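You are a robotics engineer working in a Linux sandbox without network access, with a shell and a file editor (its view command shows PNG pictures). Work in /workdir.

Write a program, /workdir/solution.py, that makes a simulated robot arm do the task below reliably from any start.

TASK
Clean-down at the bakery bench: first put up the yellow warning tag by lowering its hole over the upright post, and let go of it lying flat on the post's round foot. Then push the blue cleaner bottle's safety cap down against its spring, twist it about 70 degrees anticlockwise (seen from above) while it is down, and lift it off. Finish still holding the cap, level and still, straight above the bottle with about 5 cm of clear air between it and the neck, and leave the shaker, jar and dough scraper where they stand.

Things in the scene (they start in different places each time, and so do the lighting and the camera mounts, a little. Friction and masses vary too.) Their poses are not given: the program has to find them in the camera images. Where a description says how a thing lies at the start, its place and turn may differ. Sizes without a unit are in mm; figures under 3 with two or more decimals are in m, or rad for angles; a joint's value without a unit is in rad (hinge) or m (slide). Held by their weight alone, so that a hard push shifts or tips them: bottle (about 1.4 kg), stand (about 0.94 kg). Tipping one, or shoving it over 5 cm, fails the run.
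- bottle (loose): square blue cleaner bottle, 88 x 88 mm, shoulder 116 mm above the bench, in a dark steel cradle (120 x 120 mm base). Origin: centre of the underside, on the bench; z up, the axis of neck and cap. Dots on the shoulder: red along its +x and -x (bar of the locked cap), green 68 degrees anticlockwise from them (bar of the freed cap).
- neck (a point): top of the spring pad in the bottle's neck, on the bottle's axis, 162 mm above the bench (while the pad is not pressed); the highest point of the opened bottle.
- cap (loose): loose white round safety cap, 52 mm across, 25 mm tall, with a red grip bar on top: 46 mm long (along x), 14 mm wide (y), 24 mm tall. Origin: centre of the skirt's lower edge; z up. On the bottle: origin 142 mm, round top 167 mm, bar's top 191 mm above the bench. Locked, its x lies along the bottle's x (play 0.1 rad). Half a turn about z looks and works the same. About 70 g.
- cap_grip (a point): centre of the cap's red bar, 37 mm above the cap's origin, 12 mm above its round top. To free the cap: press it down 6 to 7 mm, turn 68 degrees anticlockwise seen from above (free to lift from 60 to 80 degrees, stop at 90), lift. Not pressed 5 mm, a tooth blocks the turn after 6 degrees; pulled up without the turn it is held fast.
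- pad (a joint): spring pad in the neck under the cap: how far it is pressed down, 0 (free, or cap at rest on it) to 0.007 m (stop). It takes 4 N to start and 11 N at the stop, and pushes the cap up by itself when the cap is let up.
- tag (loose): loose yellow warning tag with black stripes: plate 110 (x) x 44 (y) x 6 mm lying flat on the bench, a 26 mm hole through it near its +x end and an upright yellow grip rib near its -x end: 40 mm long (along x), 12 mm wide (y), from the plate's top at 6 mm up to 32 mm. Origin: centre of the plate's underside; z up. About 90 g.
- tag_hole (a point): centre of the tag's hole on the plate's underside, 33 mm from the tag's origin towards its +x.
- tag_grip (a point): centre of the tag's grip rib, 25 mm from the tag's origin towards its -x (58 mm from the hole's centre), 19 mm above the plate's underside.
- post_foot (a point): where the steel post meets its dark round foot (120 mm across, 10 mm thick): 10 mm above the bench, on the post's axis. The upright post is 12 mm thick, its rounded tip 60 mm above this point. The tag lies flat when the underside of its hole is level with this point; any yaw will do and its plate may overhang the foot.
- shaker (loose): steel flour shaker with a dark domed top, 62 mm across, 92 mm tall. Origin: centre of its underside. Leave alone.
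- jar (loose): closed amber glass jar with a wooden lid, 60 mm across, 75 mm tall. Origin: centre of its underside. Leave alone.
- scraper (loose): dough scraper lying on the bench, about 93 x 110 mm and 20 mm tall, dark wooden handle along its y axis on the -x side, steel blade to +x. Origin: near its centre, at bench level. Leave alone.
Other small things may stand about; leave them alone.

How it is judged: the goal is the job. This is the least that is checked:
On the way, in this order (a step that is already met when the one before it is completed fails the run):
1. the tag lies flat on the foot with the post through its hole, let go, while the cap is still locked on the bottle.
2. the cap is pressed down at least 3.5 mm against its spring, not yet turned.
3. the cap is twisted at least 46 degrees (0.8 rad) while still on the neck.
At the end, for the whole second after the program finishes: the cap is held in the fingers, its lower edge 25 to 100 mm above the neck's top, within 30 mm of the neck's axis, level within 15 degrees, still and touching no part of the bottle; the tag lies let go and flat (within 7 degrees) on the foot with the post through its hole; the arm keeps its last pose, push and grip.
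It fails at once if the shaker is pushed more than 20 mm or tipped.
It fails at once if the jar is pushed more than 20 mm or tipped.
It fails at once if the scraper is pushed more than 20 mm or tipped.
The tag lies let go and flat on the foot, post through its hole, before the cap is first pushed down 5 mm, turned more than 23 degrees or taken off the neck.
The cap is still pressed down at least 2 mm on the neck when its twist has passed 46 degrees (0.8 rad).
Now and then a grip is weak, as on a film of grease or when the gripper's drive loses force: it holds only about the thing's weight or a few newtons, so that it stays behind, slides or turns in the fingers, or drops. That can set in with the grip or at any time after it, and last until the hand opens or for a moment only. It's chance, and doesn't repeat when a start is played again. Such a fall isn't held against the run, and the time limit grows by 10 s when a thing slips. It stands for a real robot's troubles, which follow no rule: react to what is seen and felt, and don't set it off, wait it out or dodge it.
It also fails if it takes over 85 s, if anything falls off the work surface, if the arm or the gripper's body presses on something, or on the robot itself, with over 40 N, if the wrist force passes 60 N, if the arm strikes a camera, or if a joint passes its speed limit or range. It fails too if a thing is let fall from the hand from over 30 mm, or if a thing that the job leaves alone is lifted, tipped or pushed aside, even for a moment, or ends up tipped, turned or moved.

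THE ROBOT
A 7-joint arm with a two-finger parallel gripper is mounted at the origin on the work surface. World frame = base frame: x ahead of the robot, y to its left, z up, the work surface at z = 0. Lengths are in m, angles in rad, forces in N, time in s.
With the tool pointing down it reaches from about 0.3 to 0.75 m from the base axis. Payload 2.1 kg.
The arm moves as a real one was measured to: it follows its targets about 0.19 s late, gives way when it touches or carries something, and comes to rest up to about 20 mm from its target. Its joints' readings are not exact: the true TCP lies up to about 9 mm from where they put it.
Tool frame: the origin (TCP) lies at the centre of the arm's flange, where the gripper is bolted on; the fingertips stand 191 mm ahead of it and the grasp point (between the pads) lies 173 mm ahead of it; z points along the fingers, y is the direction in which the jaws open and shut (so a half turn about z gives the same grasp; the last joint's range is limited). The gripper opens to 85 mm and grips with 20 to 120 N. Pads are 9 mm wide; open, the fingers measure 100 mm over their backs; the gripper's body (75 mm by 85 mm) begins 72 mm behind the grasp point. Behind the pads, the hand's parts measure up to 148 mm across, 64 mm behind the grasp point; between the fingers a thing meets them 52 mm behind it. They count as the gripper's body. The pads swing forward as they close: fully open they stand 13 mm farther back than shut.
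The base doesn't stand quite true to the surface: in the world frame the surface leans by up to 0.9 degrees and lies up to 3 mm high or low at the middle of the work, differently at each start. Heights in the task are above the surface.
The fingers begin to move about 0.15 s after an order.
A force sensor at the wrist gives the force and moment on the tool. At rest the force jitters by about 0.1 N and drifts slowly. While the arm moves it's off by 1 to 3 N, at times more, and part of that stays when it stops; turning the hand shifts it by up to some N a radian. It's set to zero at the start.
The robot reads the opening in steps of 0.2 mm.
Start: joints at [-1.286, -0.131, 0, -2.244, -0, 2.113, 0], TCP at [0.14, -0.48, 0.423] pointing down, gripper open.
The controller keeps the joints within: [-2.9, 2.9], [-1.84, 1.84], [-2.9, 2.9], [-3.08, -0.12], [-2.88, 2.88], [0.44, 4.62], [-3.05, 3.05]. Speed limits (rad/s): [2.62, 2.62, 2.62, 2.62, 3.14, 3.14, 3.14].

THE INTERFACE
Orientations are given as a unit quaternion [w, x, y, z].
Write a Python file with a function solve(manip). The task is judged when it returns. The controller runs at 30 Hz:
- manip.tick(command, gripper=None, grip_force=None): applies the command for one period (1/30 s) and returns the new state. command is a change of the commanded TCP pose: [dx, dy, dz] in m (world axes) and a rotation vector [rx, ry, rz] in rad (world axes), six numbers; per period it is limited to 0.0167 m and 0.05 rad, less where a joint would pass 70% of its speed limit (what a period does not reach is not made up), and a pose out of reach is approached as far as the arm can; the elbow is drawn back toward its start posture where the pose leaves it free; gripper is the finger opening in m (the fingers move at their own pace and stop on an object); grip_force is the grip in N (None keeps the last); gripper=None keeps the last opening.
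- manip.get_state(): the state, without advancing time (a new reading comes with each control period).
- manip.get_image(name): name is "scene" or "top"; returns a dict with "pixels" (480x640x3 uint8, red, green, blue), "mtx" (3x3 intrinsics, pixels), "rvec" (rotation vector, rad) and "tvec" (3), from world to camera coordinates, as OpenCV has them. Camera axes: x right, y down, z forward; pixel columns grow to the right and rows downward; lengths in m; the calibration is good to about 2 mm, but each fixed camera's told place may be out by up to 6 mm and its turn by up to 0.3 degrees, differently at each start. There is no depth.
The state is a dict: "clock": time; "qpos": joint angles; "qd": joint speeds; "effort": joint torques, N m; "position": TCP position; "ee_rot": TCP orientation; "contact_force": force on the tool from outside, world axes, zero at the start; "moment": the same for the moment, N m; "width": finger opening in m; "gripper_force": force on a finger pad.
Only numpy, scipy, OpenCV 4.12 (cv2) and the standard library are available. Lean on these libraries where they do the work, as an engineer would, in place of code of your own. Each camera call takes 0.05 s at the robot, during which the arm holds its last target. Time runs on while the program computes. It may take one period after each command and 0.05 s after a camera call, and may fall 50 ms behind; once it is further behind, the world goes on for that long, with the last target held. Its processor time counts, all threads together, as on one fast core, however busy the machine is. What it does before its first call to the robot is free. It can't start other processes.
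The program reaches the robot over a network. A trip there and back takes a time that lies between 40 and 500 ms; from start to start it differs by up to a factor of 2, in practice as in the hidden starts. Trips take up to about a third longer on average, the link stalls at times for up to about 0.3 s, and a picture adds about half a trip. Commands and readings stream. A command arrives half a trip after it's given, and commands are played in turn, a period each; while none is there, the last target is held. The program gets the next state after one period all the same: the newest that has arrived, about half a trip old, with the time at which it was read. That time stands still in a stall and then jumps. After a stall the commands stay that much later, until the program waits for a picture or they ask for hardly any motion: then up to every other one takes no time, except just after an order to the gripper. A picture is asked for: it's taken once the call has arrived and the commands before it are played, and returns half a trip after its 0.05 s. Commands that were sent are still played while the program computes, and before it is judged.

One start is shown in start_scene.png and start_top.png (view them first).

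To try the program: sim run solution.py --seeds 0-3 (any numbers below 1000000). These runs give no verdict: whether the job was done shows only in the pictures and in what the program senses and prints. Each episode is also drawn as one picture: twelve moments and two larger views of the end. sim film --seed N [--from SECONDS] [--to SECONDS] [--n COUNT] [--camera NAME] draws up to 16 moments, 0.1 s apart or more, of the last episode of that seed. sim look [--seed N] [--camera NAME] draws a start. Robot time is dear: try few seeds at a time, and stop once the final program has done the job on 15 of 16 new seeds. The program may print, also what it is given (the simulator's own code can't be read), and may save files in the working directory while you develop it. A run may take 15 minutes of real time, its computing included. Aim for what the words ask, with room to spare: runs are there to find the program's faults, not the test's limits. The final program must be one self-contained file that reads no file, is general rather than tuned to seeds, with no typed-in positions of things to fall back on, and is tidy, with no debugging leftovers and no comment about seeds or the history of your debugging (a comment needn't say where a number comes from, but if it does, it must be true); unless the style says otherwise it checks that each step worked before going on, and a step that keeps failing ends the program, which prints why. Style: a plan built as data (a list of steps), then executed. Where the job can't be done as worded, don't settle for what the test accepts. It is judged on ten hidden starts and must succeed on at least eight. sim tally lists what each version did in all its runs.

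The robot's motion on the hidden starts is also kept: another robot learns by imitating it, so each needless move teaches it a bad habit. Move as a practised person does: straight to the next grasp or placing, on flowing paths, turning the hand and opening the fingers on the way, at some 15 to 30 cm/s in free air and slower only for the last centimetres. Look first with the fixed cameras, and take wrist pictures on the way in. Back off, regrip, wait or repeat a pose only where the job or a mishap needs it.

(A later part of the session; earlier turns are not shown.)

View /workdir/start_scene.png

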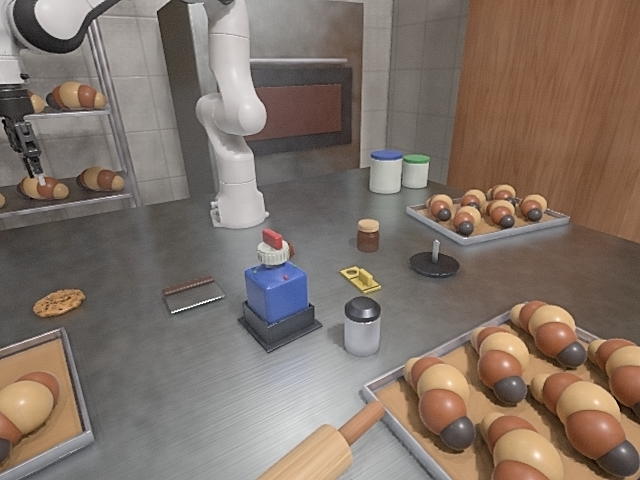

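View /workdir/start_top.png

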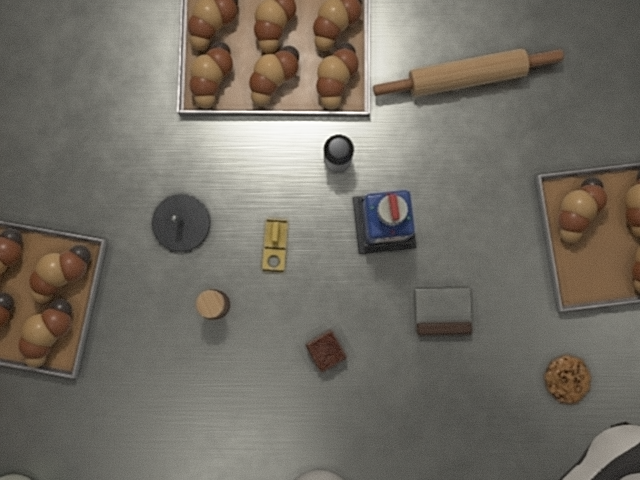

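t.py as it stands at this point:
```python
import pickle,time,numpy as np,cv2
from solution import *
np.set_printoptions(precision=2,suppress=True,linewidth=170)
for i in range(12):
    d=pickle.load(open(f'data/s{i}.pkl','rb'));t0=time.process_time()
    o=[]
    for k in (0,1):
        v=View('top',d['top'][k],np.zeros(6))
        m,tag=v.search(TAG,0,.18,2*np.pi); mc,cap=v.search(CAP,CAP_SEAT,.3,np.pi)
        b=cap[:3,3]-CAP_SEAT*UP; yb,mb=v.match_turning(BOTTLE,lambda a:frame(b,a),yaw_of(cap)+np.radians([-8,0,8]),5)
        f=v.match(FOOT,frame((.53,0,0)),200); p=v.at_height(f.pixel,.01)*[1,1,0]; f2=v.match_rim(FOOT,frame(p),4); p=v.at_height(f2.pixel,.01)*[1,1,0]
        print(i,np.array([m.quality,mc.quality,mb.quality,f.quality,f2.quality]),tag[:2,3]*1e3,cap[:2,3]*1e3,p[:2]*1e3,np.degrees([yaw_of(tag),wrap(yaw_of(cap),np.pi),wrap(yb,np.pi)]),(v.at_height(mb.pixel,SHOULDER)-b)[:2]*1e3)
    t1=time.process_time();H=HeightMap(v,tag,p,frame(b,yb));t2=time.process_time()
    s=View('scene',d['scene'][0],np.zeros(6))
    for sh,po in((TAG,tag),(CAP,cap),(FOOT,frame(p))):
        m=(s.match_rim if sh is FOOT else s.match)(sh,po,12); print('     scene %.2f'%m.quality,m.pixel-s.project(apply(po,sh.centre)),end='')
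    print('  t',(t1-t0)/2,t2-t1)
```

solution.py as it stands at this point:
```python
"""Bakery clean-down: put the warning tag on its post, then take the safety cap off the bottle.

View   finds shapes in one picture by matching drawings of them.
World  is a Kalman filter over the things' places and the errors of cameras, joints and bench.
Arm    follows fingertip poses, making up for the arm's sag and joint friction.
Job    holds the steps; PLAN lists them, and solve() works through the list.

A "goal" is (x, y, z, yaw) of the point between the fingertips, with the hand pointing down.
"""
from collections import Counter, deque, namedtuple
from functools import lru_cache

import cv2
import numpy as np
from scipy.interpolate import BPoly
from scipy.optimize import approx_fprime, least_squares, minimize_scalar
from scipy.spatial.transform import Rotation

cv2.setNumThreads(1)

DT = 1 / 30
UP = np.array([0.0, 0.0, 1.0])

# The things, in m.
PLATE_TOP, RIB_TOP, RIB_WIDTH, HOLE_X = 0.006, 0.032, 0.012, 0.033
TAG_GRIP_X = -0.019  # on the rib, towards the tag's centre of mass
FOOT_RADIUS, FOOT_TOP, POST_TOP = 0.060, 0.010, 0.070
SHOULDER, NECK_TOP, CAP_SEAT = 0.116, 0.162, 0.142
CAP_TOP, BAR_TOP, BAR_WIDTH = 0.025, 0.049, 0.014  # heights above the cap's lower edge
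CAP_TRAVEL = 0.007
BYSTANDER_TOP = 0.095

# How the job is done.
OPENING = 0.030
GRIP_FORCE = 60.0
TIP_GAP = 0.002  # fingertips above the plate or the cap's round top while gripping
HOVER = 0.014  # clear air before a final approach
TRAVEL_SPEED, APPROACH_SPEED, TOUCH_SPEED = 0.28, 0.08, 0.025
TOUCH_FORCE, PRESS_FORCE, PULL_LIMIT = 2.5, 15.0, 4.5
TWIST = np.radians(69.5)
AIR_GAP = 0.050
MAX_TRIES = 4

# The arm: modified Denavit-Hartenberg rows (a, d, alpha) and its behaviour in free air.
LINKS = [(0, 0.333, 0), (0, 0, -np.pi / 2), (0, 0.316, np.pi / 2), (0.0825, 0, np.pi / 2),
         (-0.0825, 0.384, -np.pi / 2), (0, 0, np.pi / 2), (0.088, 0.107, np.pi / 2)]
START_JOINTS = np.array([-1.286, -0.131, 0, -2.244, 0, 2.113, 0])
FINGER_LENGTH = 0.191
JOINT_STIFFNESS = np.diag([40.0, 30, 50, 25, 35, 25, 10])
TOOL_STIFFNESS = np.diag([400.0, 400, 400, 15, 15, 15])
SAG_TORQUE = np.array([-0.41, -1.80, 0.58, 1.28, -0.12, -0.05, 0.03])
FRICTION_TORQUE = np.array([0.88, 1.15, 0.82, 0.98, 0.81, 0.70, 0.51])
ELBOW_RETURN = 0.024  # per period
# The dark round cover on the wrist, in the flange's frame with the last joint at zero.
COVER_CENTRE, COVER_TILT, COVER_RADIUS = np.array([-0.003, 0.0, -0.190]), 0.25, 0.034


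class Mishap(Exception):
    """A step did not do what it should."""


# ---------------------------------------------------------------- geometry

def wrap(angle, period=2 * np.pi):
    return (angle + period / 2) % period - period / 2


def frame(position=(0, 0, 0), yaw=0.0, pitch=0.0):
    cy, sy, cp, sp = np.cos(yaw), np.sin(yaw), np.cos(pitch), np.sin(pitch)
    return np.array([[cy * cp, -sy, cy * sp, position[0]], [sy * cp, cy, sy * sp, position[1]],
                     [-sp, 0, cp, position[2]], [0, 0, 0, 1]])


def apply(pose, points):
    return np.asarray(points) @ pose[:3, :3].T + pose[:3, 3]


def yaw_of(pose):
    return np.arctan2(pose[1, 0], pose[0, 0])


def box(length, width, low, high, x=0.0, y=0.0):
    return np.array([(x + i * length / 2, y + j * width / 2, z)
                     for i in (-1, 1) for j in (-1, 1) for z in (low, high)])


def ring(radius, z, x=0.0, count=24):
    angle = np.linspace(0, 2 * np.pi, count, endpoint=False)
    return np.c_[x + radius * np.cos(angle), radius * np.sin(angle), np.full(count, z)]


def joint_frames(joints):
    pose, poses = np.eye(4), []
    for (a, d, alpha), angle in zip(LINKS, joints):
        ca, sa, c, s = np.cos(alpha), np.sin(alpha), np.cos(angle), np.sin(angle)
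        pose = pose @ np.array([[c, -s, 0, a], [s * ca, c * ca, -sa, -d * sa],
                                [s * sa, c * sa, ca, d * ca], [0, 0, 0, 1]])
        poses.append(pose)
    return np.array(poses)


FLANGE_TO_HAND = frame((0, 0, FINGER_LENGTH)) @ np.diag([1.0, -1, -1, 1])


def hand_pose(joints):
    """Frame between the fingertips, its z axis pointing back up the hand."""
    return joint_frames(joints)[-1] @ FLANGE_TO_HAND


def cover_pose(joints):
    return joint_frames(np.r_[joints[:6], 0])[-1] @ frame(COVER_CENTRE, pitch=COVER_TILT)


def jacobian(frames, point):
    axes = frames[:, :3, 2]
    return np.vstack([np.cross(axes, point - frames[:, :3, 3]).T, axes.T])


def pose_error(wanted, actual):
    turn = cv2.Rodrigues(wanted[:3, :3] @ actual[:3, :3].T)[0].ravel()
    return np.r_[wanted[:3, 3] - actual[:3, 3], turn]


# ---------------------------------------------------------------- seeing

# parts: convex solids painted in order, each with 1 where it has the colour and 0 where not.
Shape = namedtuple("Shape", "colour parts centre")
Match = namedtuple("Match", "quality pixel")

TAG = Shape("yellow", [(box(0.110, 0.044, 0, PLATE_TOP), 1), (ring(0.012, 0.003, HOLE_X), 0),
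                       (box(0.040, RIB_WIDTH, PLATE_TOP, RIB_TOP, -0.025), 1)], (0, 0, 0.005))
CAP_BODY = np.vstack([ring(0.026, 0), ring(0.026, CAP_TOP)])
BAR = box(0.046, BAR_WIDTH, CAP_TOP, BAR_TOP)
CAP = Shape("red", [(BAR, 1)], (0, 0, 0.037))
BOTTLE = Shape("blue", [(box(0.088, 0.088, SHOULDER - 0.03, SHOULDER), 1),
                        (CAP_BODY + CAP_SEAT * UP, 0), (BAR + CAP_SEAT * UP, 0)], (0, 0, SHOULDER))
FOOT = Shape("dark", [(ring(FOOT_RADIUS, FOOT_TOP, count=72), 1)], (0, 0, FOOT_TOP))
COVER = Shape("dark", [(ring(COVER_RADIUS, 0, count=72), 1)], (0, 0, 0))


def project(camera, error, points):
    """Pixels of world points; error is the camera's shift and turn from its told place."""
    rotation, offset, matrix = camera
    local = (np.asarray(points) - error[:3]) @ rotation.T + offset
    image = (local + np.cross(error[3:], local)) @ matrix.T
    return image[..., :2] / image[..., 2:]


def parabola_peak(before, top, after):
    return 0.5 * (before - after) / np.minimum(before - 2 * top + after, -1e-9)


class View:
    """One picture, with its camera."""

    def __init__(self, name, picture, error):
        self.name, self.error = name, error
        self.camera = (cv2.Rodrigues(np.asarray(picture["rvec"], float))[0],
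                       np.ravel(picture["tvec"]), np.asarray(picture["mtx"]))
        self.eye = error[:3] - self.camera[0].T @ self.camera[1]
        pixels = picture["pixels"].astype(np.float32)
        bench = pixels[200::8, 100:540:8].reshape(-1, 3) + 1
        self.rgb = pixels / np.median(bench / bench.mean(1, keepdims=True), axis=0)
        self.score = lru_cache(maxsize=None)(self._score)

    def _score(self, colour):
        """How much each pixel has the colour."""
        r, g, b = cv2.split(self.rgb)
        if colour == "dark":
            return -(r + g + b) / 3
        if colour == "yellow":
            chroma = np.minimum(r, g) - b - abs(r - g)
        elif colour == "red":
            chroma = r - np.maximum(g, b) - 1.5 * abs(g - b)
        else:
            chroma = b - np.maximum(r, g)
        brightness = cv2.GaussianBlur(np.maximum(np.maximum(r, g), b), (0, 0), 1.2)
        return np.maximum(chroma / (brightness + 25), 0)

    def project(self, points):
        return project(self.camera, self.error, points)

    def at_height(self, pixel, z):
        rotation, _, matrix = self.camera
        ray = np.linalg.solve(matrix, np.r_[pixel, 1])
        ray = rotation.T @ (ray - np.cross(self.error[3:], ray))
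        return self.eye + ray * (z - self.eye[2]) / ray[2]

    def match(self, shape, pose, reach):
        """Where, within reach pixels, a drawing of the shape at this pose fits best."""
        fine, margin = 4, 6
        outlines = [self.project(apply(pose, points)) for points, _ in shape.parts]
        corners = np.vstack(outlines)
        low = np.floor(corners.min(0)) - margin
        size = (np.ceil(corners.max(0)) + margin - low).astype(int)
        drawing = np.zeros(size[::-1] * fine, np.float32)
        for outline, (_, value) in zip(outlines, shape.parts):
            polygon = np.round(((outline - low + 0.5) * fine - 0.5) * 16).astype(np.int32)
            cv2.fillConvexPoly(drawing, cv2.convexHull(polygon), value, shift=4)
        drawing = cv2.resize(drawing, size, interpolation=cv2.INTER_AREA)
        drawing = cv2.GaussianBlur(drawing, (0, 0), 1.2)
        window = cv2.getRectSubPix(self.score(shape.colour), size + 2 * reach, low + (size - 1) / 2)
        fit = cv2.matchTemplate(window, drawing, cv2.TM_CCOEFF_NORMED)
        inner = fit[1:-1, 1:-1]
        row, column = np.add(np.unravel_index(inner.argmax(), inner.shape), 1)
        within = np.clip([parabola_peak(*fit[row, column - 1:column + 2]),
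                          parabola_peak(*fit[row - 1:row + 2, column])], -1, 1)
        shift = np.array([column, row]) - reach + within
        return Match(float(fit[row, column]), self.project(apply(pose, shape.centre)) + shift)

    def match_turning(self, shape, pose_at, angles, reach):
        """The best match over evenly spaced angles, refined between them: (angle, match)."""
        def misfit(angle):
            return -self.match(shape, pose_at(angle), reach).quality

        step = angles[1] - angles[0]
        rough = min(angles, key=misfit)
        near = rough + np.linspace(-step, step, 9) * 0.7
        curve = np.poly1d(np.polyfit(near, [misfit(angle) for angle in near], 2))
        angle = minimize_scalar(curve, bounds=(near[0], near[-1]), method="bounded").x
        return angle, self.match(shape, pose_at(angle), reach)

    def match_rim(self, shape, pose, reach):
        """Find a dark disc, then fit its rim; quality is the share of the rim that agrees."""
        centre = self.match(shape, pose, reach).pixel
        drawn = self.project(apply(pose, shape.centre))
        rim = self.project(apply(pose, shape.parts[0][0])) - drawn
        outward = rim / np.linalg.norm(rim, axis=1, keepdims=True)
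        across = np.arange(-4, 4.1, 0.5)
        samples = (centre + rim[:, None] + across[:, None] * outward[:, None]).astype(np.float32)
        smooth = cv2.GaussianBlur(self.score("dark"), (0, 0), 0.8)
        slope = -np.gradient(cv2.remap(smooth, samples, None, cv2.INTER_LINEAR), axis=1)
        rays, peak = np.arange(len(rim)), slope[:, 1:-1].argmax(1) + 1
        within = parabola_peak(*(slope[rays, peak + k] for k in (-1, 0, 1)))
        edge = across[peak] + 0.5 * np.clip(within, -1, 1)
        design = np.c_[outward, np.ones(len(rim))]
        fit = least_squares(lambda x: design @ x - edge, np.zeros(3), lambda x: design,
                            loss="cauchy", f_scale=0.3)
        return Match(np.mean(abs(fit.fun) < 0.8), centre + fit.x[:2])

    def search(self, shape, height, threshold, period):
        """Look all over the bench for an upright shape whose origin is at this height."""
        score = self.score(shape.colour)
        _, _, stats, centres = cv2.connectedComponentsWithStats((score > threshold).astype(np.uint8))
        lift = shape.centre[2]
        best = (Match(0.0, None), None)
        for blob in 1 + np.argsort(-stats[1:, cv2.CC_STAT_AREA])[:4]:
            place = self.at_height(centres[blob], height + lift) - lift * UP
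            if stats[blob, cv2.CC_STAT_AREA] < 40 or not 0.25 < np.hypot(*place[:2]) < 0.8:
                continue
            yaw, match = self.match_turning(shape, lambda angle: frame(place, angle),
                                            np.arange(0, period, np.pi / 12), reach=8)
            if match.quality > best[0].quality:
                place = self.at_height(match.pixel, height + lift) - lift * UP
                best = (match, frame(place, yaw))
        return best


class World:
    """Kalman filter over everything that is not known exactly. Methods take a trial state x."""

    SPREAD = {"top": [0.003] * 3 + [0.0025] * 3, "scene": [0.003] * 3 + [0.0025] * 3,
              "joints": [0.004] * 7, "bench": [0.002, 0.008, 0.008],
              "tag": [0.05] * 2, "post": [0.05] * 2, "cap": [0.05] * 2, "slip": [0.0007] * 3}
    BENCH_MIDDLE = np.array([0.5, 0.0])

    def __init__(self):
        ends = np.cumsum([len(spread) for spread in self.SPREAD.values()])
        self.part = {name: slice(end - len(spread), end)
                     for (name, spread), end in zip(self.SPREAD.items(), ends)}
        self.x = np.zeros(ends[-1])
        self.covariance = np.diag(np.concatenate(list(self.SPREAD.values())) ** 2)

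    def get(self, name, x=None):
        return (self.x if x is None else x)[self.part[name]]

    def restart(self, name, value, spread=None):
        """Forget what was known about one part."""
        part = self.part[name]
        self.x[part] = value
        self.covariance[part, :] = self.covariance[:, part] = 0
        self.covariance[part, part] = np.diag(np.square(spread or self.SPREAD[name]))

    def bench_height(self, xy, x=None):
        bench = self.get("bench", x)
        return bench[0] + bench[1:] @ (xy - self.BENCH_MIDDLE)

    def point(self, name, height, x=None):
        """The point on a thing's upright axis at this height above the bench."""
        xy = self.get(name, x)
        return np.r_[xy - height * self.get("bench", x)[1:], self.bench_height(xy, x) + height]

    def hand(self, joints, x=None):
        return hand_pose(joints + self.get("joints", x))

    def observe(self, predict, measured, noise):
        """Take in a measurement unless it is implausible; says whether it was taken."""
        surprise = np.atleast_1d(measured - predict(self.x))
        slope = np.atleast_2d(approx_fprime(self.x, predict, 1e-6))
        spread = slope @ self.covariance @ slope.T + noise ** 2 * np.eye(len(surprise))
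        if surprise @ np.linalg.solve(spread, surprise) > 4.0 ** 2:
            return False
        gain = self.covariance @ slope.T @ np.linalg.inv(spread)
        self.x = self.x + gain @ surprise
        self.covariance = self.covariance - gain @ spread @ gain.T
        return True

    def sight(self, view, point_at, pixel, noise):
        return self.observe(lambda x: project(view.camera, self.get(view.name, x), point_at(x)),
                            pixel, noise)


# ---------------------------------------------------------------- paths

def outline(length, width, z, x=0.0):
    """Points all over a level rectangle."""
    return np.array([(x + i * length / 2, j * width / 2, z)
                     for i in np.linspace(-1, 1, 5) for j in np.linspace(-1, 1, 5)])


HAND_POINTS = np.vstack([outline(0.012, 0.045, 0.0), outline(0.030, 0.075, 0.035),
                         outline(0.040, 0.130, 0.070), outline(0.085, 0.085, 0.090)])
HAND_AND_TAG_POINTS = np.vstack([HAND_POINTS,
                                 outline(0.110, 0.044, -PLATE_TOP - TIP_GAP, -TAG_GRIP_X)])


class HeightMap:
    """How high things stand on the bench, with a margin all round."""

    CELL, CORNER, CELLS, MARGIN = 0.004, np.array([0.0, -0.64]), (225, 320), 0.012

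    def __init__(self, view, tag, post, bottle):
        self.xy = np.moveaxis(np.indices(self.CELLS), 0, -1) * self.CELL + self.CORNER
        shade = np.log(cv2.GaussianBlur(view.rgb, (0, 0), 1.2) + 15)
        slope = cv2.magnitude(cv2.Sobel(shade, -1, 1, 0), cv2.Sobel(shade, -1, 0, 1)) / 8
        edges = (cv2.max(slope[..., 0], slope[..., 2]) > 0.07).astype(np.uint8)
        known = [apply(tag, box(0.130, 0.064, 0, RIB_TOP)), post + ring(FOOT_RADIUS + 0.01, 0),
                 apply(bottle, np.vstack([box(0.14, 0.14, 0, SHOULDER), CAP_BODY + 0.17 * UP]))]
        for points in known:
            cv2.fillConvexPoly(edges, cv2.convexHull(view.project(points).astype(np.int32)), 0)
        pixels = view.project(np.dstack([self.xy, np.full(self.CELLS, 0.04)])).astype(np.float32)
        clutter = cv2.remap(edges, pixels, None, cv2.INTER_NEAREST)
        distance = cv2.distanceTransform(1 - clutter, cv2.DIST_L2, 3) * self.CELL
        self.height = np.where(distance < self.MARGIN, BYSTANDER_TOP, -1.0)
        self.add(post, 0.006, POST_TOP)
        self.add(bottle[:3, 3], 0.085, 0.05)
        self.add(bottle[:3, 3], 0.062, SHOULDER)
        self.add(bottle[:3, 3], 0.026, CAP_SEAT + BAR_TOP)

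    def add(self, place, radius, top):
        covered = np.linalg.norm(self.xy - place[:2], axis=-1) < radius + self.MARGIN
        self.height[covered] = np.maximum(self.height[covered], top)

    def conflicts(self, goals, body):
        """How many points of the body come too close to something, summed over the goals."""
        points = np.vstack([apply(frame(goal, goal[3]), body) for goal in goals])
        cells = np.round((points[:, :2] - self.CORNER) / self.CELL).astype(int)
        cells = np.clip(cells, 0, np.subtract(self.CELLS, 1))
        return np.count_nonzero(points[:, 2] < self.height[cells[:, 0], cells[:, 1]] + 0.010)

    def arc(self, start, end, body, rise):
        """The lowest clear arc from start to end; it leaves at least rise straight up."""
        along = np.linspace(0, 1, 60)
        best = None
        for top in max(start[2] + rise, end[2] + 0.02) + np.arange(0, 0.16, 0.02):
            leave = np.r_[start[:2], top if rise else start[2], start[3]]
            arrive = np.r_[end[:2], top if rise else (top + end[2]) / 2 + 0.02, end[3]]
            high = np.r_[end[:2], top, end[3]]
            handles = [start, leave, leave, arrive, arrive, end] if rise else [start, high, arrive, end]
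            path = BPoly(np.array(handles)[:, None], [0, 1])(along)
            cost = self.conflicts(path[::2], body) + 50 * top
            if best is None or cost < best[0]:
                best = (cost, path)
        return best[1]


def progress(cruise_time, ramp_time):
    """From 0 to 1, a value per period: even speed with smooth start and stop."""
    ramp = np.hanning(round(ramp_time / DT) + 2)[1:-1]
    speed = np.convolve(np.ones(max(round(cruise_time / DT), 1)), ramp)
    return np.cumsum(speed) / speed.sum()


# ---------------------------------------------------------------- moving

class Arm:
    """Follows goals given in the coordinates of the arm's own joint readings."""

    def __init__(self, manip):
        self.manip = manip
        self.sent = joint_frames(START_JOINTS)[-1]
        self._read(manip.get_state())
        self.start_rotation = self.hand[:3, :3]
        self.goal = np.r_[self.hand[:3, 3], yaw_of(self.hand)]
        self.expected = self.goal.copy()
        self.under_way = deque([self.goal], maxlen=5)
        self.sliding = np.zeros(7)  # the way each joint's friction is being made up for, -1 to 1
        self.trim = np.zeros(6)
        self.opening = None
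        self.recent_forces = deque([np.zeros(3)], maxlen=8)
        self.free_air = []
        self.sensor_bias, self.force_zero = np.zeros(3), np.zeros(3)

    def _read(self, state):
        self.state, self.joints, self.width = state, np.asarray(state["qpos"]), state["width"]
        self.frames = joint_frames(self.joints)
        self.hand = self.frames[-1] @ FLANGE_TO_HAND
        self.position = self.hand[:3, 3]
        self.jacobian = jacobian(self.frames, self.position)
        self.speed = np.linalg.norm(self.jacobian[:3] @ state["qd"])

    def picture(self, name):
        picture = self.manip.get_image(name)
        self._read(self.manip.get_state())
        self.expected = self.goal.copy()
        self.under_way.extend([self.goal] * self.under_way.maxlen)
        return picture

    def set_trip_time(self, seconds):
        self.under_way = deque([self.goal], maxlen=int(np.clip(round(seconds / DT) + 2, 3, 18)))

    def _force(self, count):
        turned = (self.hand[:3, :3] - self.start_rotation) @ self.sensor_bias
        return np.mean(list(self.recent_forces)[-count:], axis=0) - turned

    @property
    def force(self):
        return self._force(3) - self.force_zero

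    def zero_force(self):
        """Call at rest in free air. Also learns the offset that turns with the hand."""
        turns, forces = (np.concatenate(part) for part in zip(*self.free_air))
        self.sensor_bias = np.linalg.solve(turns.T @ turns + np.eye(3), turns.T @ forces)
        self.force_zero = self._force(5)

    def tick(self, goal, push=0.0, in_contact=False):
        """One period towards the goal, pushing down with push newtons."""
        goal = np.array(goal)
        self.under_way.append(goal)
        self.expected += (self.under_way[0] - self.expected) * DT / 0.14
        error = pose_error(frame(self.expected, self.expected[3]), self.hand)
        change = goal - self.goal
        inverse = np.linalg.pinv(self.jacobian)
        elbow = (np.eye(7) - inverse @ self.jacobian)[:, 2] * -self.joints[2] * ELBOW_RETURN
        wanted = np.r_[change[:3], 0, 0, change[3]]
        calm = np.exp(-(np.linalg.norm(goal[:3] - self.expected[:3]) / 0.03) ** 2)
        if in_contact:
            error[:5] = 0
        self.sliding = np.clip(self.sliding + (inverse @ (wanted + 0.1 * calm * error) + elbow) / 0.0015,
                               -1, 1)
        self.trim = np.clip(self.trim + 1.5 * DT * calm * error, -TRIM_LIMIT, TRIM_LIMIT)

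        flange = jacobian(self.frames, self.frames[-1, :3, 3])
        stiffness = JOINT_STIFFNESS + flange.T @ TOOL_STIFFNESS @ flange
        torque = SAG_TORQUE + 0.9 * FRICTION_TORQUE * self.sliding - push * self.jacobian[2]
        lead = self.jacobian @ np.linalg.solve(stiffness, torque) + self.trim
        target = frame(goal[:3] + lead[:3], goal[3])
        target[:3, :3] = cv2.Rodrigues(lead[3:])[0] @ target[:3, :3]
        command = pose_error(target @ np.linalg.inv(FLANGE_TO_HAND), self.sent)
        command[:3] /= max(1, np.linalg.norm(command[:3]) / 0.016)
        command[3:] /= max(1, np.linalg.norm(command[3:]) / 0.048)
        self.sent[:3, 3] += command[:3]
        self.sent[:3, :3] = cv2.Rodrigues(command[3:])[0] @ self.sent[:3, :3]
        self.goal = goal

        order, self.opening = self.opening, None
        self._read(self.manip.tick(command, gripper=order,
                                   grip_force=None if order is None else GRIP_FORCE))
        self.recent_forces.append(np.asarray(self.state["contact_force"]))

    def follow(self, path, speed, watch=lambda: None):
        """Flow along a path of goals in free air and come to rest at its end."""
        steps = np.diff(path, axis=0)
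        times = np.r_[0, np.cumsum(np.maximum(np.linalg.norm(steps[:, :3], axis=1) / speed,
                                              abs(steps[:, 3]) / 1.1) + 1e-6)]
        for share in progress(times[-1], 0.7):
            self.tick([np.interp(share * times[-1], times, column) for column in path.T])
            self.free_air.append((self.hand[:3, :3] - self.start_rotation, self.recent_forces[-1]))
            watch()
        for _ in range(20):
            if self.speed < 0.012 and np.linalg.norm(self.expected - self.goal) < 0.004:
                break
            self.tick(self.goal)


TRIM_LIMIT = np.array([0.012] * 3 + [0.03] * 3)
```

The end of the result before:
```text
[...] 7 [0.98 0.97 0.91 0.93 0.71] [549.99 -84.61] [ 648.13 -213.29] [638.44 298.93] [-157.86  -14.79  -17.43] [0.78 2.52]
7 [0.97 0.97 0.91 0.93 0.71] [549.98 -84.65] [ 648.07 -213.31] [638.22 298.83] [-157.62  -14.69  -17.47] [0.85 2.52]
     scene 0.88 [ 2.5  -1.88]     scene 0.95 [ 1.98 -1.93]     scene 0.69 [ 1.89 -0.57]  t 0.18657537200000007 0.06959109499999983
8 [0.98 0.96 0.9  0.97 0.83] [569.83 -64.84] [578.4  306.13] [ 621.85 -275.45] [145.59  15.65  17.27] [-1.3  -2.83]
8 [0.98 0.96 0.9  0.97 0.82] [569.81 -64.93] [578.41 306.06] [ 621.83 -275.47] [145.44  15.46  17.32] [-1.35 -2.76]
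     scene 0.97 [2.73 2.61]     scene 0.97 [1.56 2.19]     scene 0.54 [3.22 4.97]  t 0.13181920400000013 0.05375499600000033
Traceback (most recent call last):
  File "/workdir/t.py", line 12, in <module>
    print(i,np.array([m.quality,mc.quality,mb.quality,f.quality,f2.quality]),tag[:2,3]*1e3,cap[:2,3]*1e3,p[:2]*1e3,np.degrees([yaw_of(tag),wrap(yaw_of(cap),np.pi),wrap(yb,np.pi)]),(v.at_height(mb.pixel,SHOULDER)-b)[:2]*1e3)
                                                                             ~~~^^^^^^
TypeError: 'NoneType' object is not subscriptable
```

```bash
cd /workdir; cat > t.py <<'E'
import pickle,time,numpy as np,cv2
from solution import *
rows=[]
for i in range(12):
    d=pickle.load(open(f'data/s{i}.pkl','rb'))
    v=View('top',d['top'][0],np.zeros(6));s=View('scene',d['scene'][0],np.zeros(6))
    f=v.match(FOOT,frame((.53,0,0)),200); p=v.at_height(f.pixel,.01)*[1,1,0]; f2=v.match_rim(FOOT,frame(p),4); p=v.at_height(f2.pixel,.01)*[1,1,0]
    r=[]
    for w in (v,s):
        a=np.linspace(0,2*np.pi,300);rr=np.linspace(.085,.04,140)
        P=np.stack([p[0]+rr[:,None]*np.cos(a),p[1]+rr[:,None]*np.sin(a),np.full((140,300),.01)],-1)
        im=cv2.remap(-w.score('dark'),w.project(P).astype(np.float32),None,cv2.INTER_CUBIC); im=cv2.cvtColor(cv2.normalize(im,None,0,255,32).astype(np.uint8),8); im[int(.025/.045*139),::4]=(0,0,255); r.append(cv2.resize(im,None,fx=1.5,fy=1.5))
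    rows.append(np.hstack(r))
cv2.imwrite('pics/c.png',np.vstack([np.hstack(rows[i*2:i*2+2]) for i in range(6)]))
E
python3 t.py
```

View /workdir/pics/c.png

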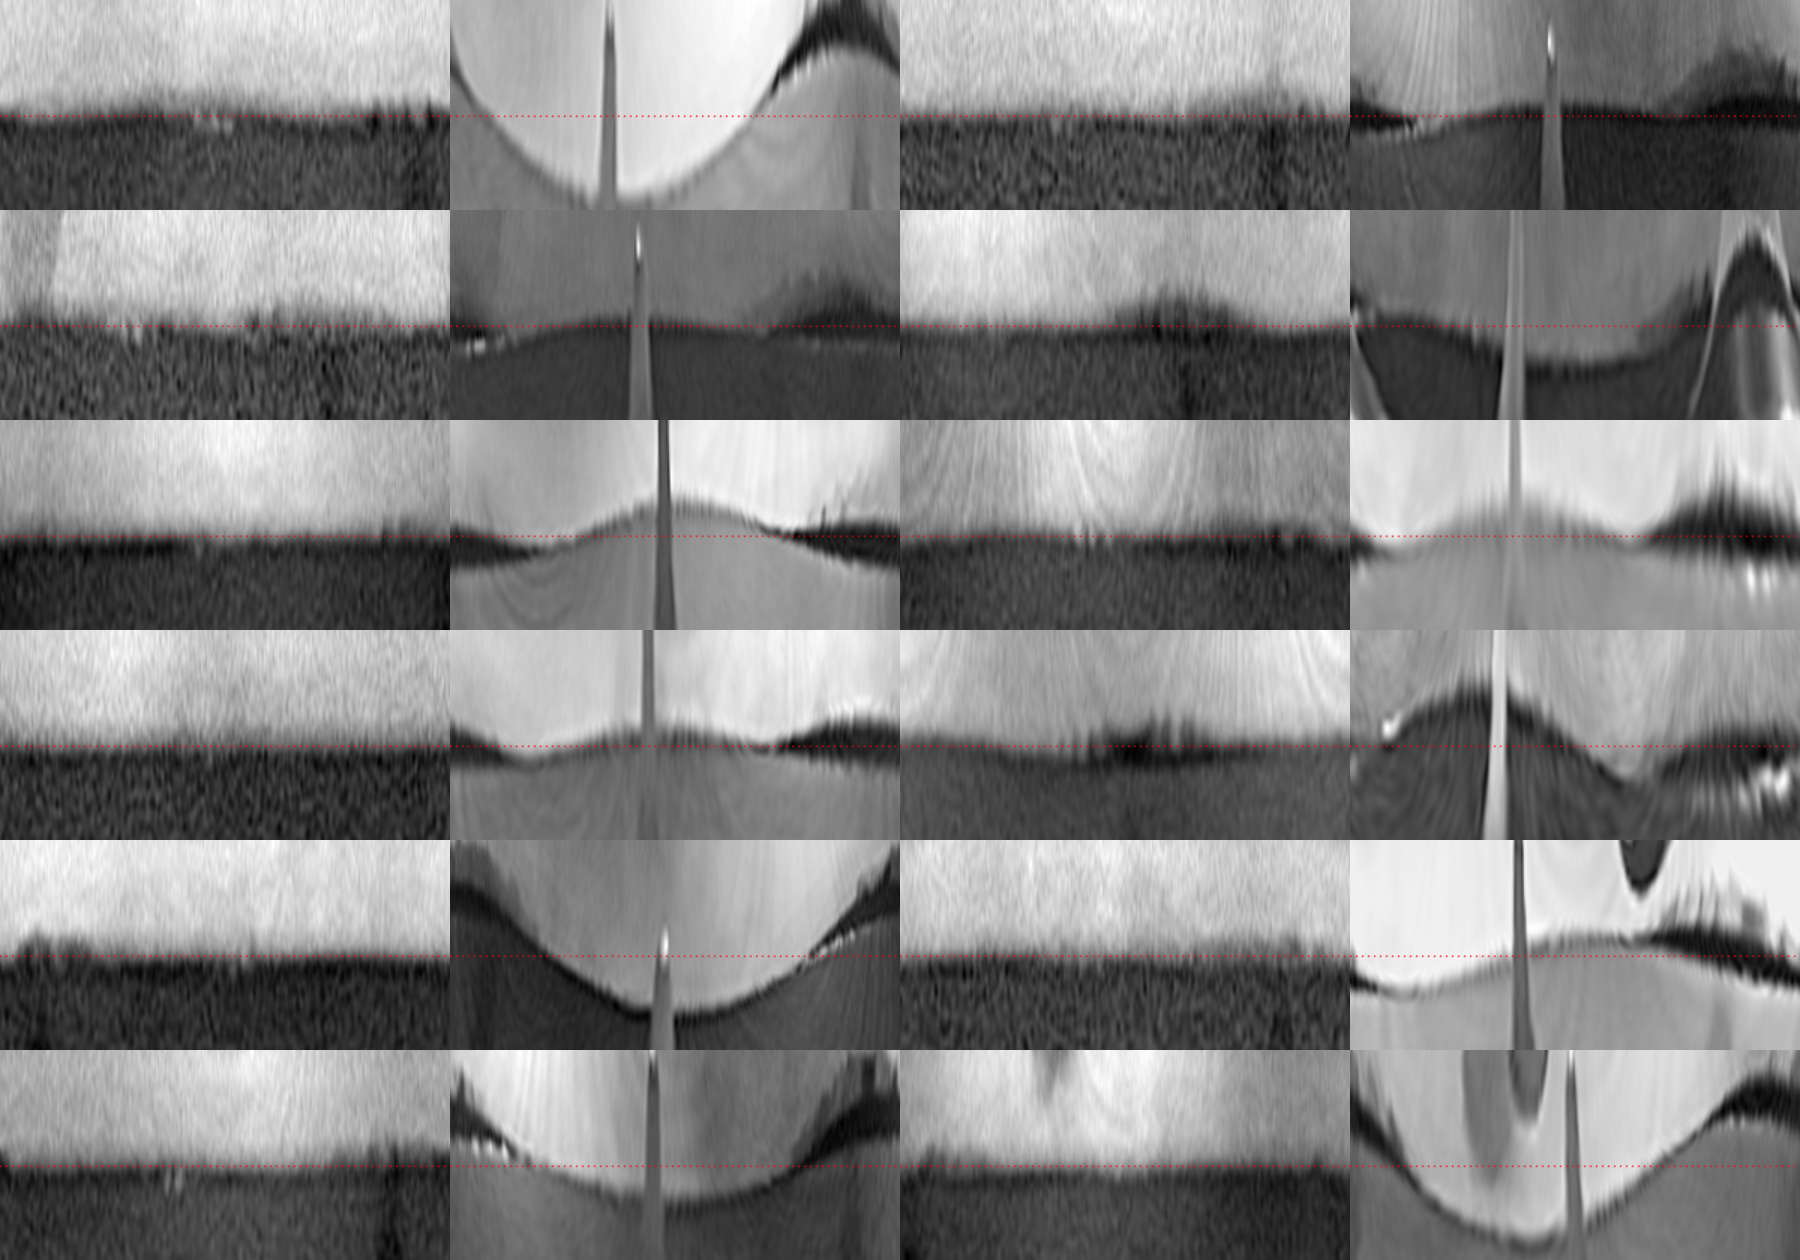

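```bash
cd /workdir; python3 - <<'E'
s=open('solution.py').read()
a=s.index('    def match_rim(');b=s.index('class World:')
s=s[:a]+'''    def match_rim(self, shape, pose, near=None):
        """Fit a dark disc's rim within 3 pixels; quality is the share of it that shows as an edge."""
        drawn = self.project(apply(pose, shape.centre))
        near = drawn if near is None else near
        points = self.project(apply(pose, shape.parts[0][0])) - drawn
        outward = ring(1, 0, count=48)[:, :2]
        rim = points[(outward @ points.T).argmax(1)]
        steps = np.arange(-3, 3.1, 0.2)
        centres = near + np.stack(np.meshgrid(steps, steps), -1).reshape(-1, 2)
        shade = np.log(10 - cv2.GaussianBlur(self.score("dark"), (0, 0), 0.7))
        outer, inner = (cv2.remap(shade, (centres[:, None] + rim + side * outward).astype(np.float32),
                                  None, cv2.INTER_LINEAR) for side in (0.7, -0.7))
        best = np.tanh((outer - inner) / 0.4).sum(1).argmax()
        return Match(np.mean(outer[best] - inner[best] > 0.05), centres[best])

    def search(self, shape, height, period):
        """Look all over the bench for an upright shape whose origin is at this height."""
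        score = cv2.GaussianBlur(self.score(shape.colour), (0, 0), 5)
        peaks = np.argwhere((score == cv2.dilate(score, np.ones((41, 41)))) & (score > 0.08))
        lift = shape.centre[2]
        for row, column in sorted(peaks, key=lambda peak: -score[tuple(peak)])[:6]:
            place = self.at_height((column, row), height + lift) - lift * UP
            if not (0.25 < np.hypot(*place[:2]) < 0.8 and place[0] > 0.2):
                continue
            yaw, match = self.match_turning(shape, lambda angle: frame(place, angle),
                                            np.arange(0, period, np.pi / 10), reach=24)
            if match.quality > 0.85:
                return match, frame(self.at_height(match.pixel, height + lift) - lift * UP, yaw)
        return None, None


'''+s[b:]
a=s.index('CAP_BODY =');b=s.index('COVER = Shape')
s=s[:a]+'''CAP = Shape("red", [(box(0.046, BAR_WIDTH, CAP_TOP, BAR_TOP), 1)], (0, 0, 0.037))
FOOT = Shape("dark", [(np.vstack([ring(FOOT_RADIUS, z, count=144) for z in (0, FOOT_TOP)]), 1)],
             (0, 0, FOOT_TOP))
'''+s[b:]
s=s.replace('ring(COVER_RADIUS, 0, count=72)','ring(COVER_RADIUS, 0, count=144)')
s=s.replace('CAP_BODY + 0.17 * UP','ring(0.035, CAP_SEAT + BAR_TOP)')
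s=s.replace('''        elif colour == "red":
            chroma = r - np.maximum(g, b) - 1.5 * abs(g - b)
        else:
            chroma = b - np.maximum(r, g)
''','''        else:
            chroma = r - np.maximum(g, b) - 1.5 * abs(g - b)
''')
open('solution.py','w').write(s)
E
cat > t.py <<'E'
import pickle,time,numpy as np,cv2
from solution import *
np.set_printoptions(precision=2,suppress=True,linewidth=170)
maps=[]
for i in range(12):
    d=pickle.load(open(f'data/s{i}.pkl','rb'));t0=time.process_time()
    W=World()
    v=View('top',d['top'][0],np.zeros(6))
    m,tag=v.search(TAG,0,2*np.pi); mc,cap=v.search(CAP,CAP_SEAT,np.pi)
    f=v.match(FOOT,frame((.53,0,0)),200); p=v.at_height(f.pixel,.01)*[1,1,0]; f2=v.match_rim(FOOT,frame(p),f.pixel); p=v.at_height(f2.pixel,.01)*[1,1,0]
    print(i,np.array([m.quality,mc.quality,f.quality,f2.quality]),f2.pixel-f.pixel,np.degrees([yaw_of(tag),wrap(yaw_of(cap),np.pi)]),end='')
    H=HeightMap(v,tag,p,frame(cap[:3,3]*[1,1,0],yaw_of(cap))); maps.append(cv2.resize(np.clip(H.height*1000+50,0,255).astype(np.uint8)[::-1,::-1],None,fx=1.5,fy=1.5))
    for n,po,mm,h in(('tag',tag,m,.005),('cap',cap,mc,.179),('post',frame(p),f2,.01)):
        W.restart(n,po[:2,3]); W.sight(v,lambda x:W.point(n,h,x),mm.pixel,.4)
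    for n,sh,yaw,h in(('cap',CAP,yaw_of(cap),CAP_SEAT),('tag',TAG,yaw_of(tag),0),('post',FOOT,0,0)):
        s=View('scene',d['scene'][0],W.get('scene')); po=frame(W.point(n,h),yaw)
        m=s.match_rim(sh,po) if sh is FOOT else s.match(sh,po,12); print(' | %.2f'%m.quality,m.pixel-s.project(apply(po,sh.centre)),end='')
        if m.quality>.85 or sh is FOOT: W.sight(s,lambda x:W.point(n,h+sh.centre[2],x),m.pixel,.5)
        print(m.pixel-project(s.camera,W.get('scene'),W.point(n,h+sh.centre[2])),end='')
    print(' t %.2f'%(time.process_time()-t0))
cv2.imwrite('pics/c.png',np.vstack([np.hstack(maps[i*4:i*4+4]) for i in range(3)]))
# wrist cover
import solution as S
from scipy.optimize import minimize
obs=[]
for sd in(0,1):
    for _,top,sc,st in pickle.load(open(f'data/id{sd}.pkl','rb'))[1][1:]:
        v=View('top',top,np.zeros(6));po=cover_pose(st['qpos']);m=v.match(COVER,po,16)
        a=np.linspace(0,2*np.pi,120,endpoint=False);r=np.arange(22,38,.1);P=m.pixel+r[None,:,None]*np.c_[np.cos(a),np.sin(a)][:,None]
        g=cv2.remap(cv2.GaussianBlur(-v.score('dark'),(0,0),.7),P.astype(np.float32),None,cv2.INTER_CUBIC);k=(g[:,10:]-g[:,:-10]).argmax(1)+5
        obs.append((v,st['qpos'],P[np.arange(120),k],m.pixel))
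def res(p):
    o=[]
    for i,(v,q,E,c) in enumerate(obs):
        T=joint_frames(np.r_[q[:6],0])[-1]@frame(COVER_CENTRE,pitch=p[0]); Ti=np.linalg.inv(T)
        d=np.array([v.at_height(e-p[2+2*i:4+2*i],0) for e in E[::2]]);e0=apply(Ti,v.eye);d=apply(Ti,d)-e0;X=e0-d*(e0[2]/d[:,2:]);o.append((np.hypot(X[:,0],X[:,1])-p[1])*1e3)
    return np.concatenate(o)
for t0 in(-.3,.3):
    r=least_squares(res,np.r_[t0,.034,np.zeros(20)],loss='cauchy',f_scale=.4,max_nfev=30);print(r.cost,r.x[:2]*[1,1000],r.x[2:].reshape(-1,2).T,np.median(abs(r.fun)))
E
OMP_NUM_THREADS=1 python3 t.py
```

View /workdir/pics/c.png

```text
0 [0.98 0.96 0.96 1.  ] [ 0.2 -0.2] [141.75  25.8 ] | 0.94 [-4.84  5.28][-0.03  0.04] | 0.96 [0.55 1.94][0.02 0.3 ] | 0.98 [ 0.8 -0.6][ 0.15 -0.11] t 0.21
1 [0.98 0.93 0.96 1.  ] [0. 0.] [-123.97  -29.08] | 0.92 [-1.02 -4.76][-0.02 -0.24] | 0.96 [-0.41  0.34][-0.12  0.09] | 0.98 [0.2 2.4][0.07 0.12] t 0.22
2 [0.98 0.92 0.92 1.  ] [-0.2 -0.4] [-138.66  -25.83] | 0.94 [-3.13 -3.95][-0.07 -0.16] | 0.94 [0.68 1.46][0.16 0.27] | 0.98 [1.  1.4][0.27 0.24] t 0.23
3 [0.98 0.93 0.95 1.  ] [-1.  -0.8] [165.13   5.9 ] | 0.89 [3.37 0.21][0.07 0.01] | 0.97 [-0.32  1.21][-0.12  0.31] | 0.94 [-0.8  0.6][-0.22  0.18] t 0.23
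4 [0.98 0.94 0.96 1.  ] [0.6 0.6] [-136.7   -25.07] | 0.95 [ 0.16 -3.09][ 0.02 -0.13] | 0.46 [-12.    -2.79][-11.99  -2.79] | 1.00 [-2.  -0.8][-0.12 -0.06] t 0.23
5 [0.97 0.95 0.92 1.  ] [-1.2  0.6] [172.81 -12.94] | 0.96 [-0.73  1.22][-0.02  0.05] | 0.97 [-0.18 -1.31][ 0.01 -0.24] | 0.98 [ 0.  -0.6][ 0.02 -0.18] t 0.22
6 [0.98 0.94 0.96 1.  ] [-0.2  0. ] [153.08  -4.98] | 0.94 [-1.45 -2.98][-0.04 -0.15] | 0.96 [0.67 0.63][0.17 0.11] | 1.00 [0.  0.6][0.01 0.18] t 0.24
7 [0.98 0.97 0.94 1.  ] [-0.2 -1.4] [-156.31  -14.85] | 0.95 [ 1.95 -2.09][ 0.03 -0.04] | 0.88 [ 1.37 -0.24][ 0.36 -0.09] | 0.96 [-0.4 -1.2][-0.04 -0.14] t 0.23
8 [0.98 0.96 0.97 1.  ] [ 0.2 -0.2] [145.33  15.59] | 0.97 [1.71 2.22][0.04 0.09] | 0.97 [1.31 0.91][0.2  0.12] | 0.98 [-0.2  0.2][-0.02  0.02] t 0.24
9 [0.98 0.95 0.97 1.  ] [-0.2 -0.4] [157.34  15.94] | 0.94 [-3.66 -2.18][-0.09 -0.08] | 0.97 [-0.23 -0.11][-0.05 -0.02] | 0.98 [0.6 0. ][ 0.15 -0.03] t 0.23
10 [0.98 0.94 0.94 1.  ] [0.4 0.6] [167.38 -21.84] | 0.93 [ 2.94 -1.34][ 0.08 -0.07] | 0.97 [-0.86 -0.28][-0.23 -0.09] | 0.98 [-0.6  2.2][-0.03  0.2 ] t 0.23
11 [0.97 0.95 0.92 1.  ] [-0.2  0.8] [174.6  -26.58] | 0.94 [-0.51  2.53][-0.02  0.15] | 0.97 [-0.22  1.63][0.   0.15] | 0.98 [-1.  -0.4][-0.21 -0.09] t 0.22
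31.23661068660997 [-0.16 33.05] [[-3.76  0.1   0.   -7.91 -7.48  0.9   3.34  3.34 -1.7  -1.24]
 [ 3.78  4.14  4.13  4.46  4.52 -1.63 -1.78 -1.81 -0.16 -0.1 ]] 0.2546458227053114
31.236610686355277 [-0.16 33.05] [[-3.76  0.1   0.   -7.91 -7.48  0.9   3.34  3.34 -1.7  -1.24]
 [ 3.78  4.14  4.13  4.46  4.52 -1.63 -1.78 -1.81 -0.16 -0.1 ]] 0.2546461257442248
```

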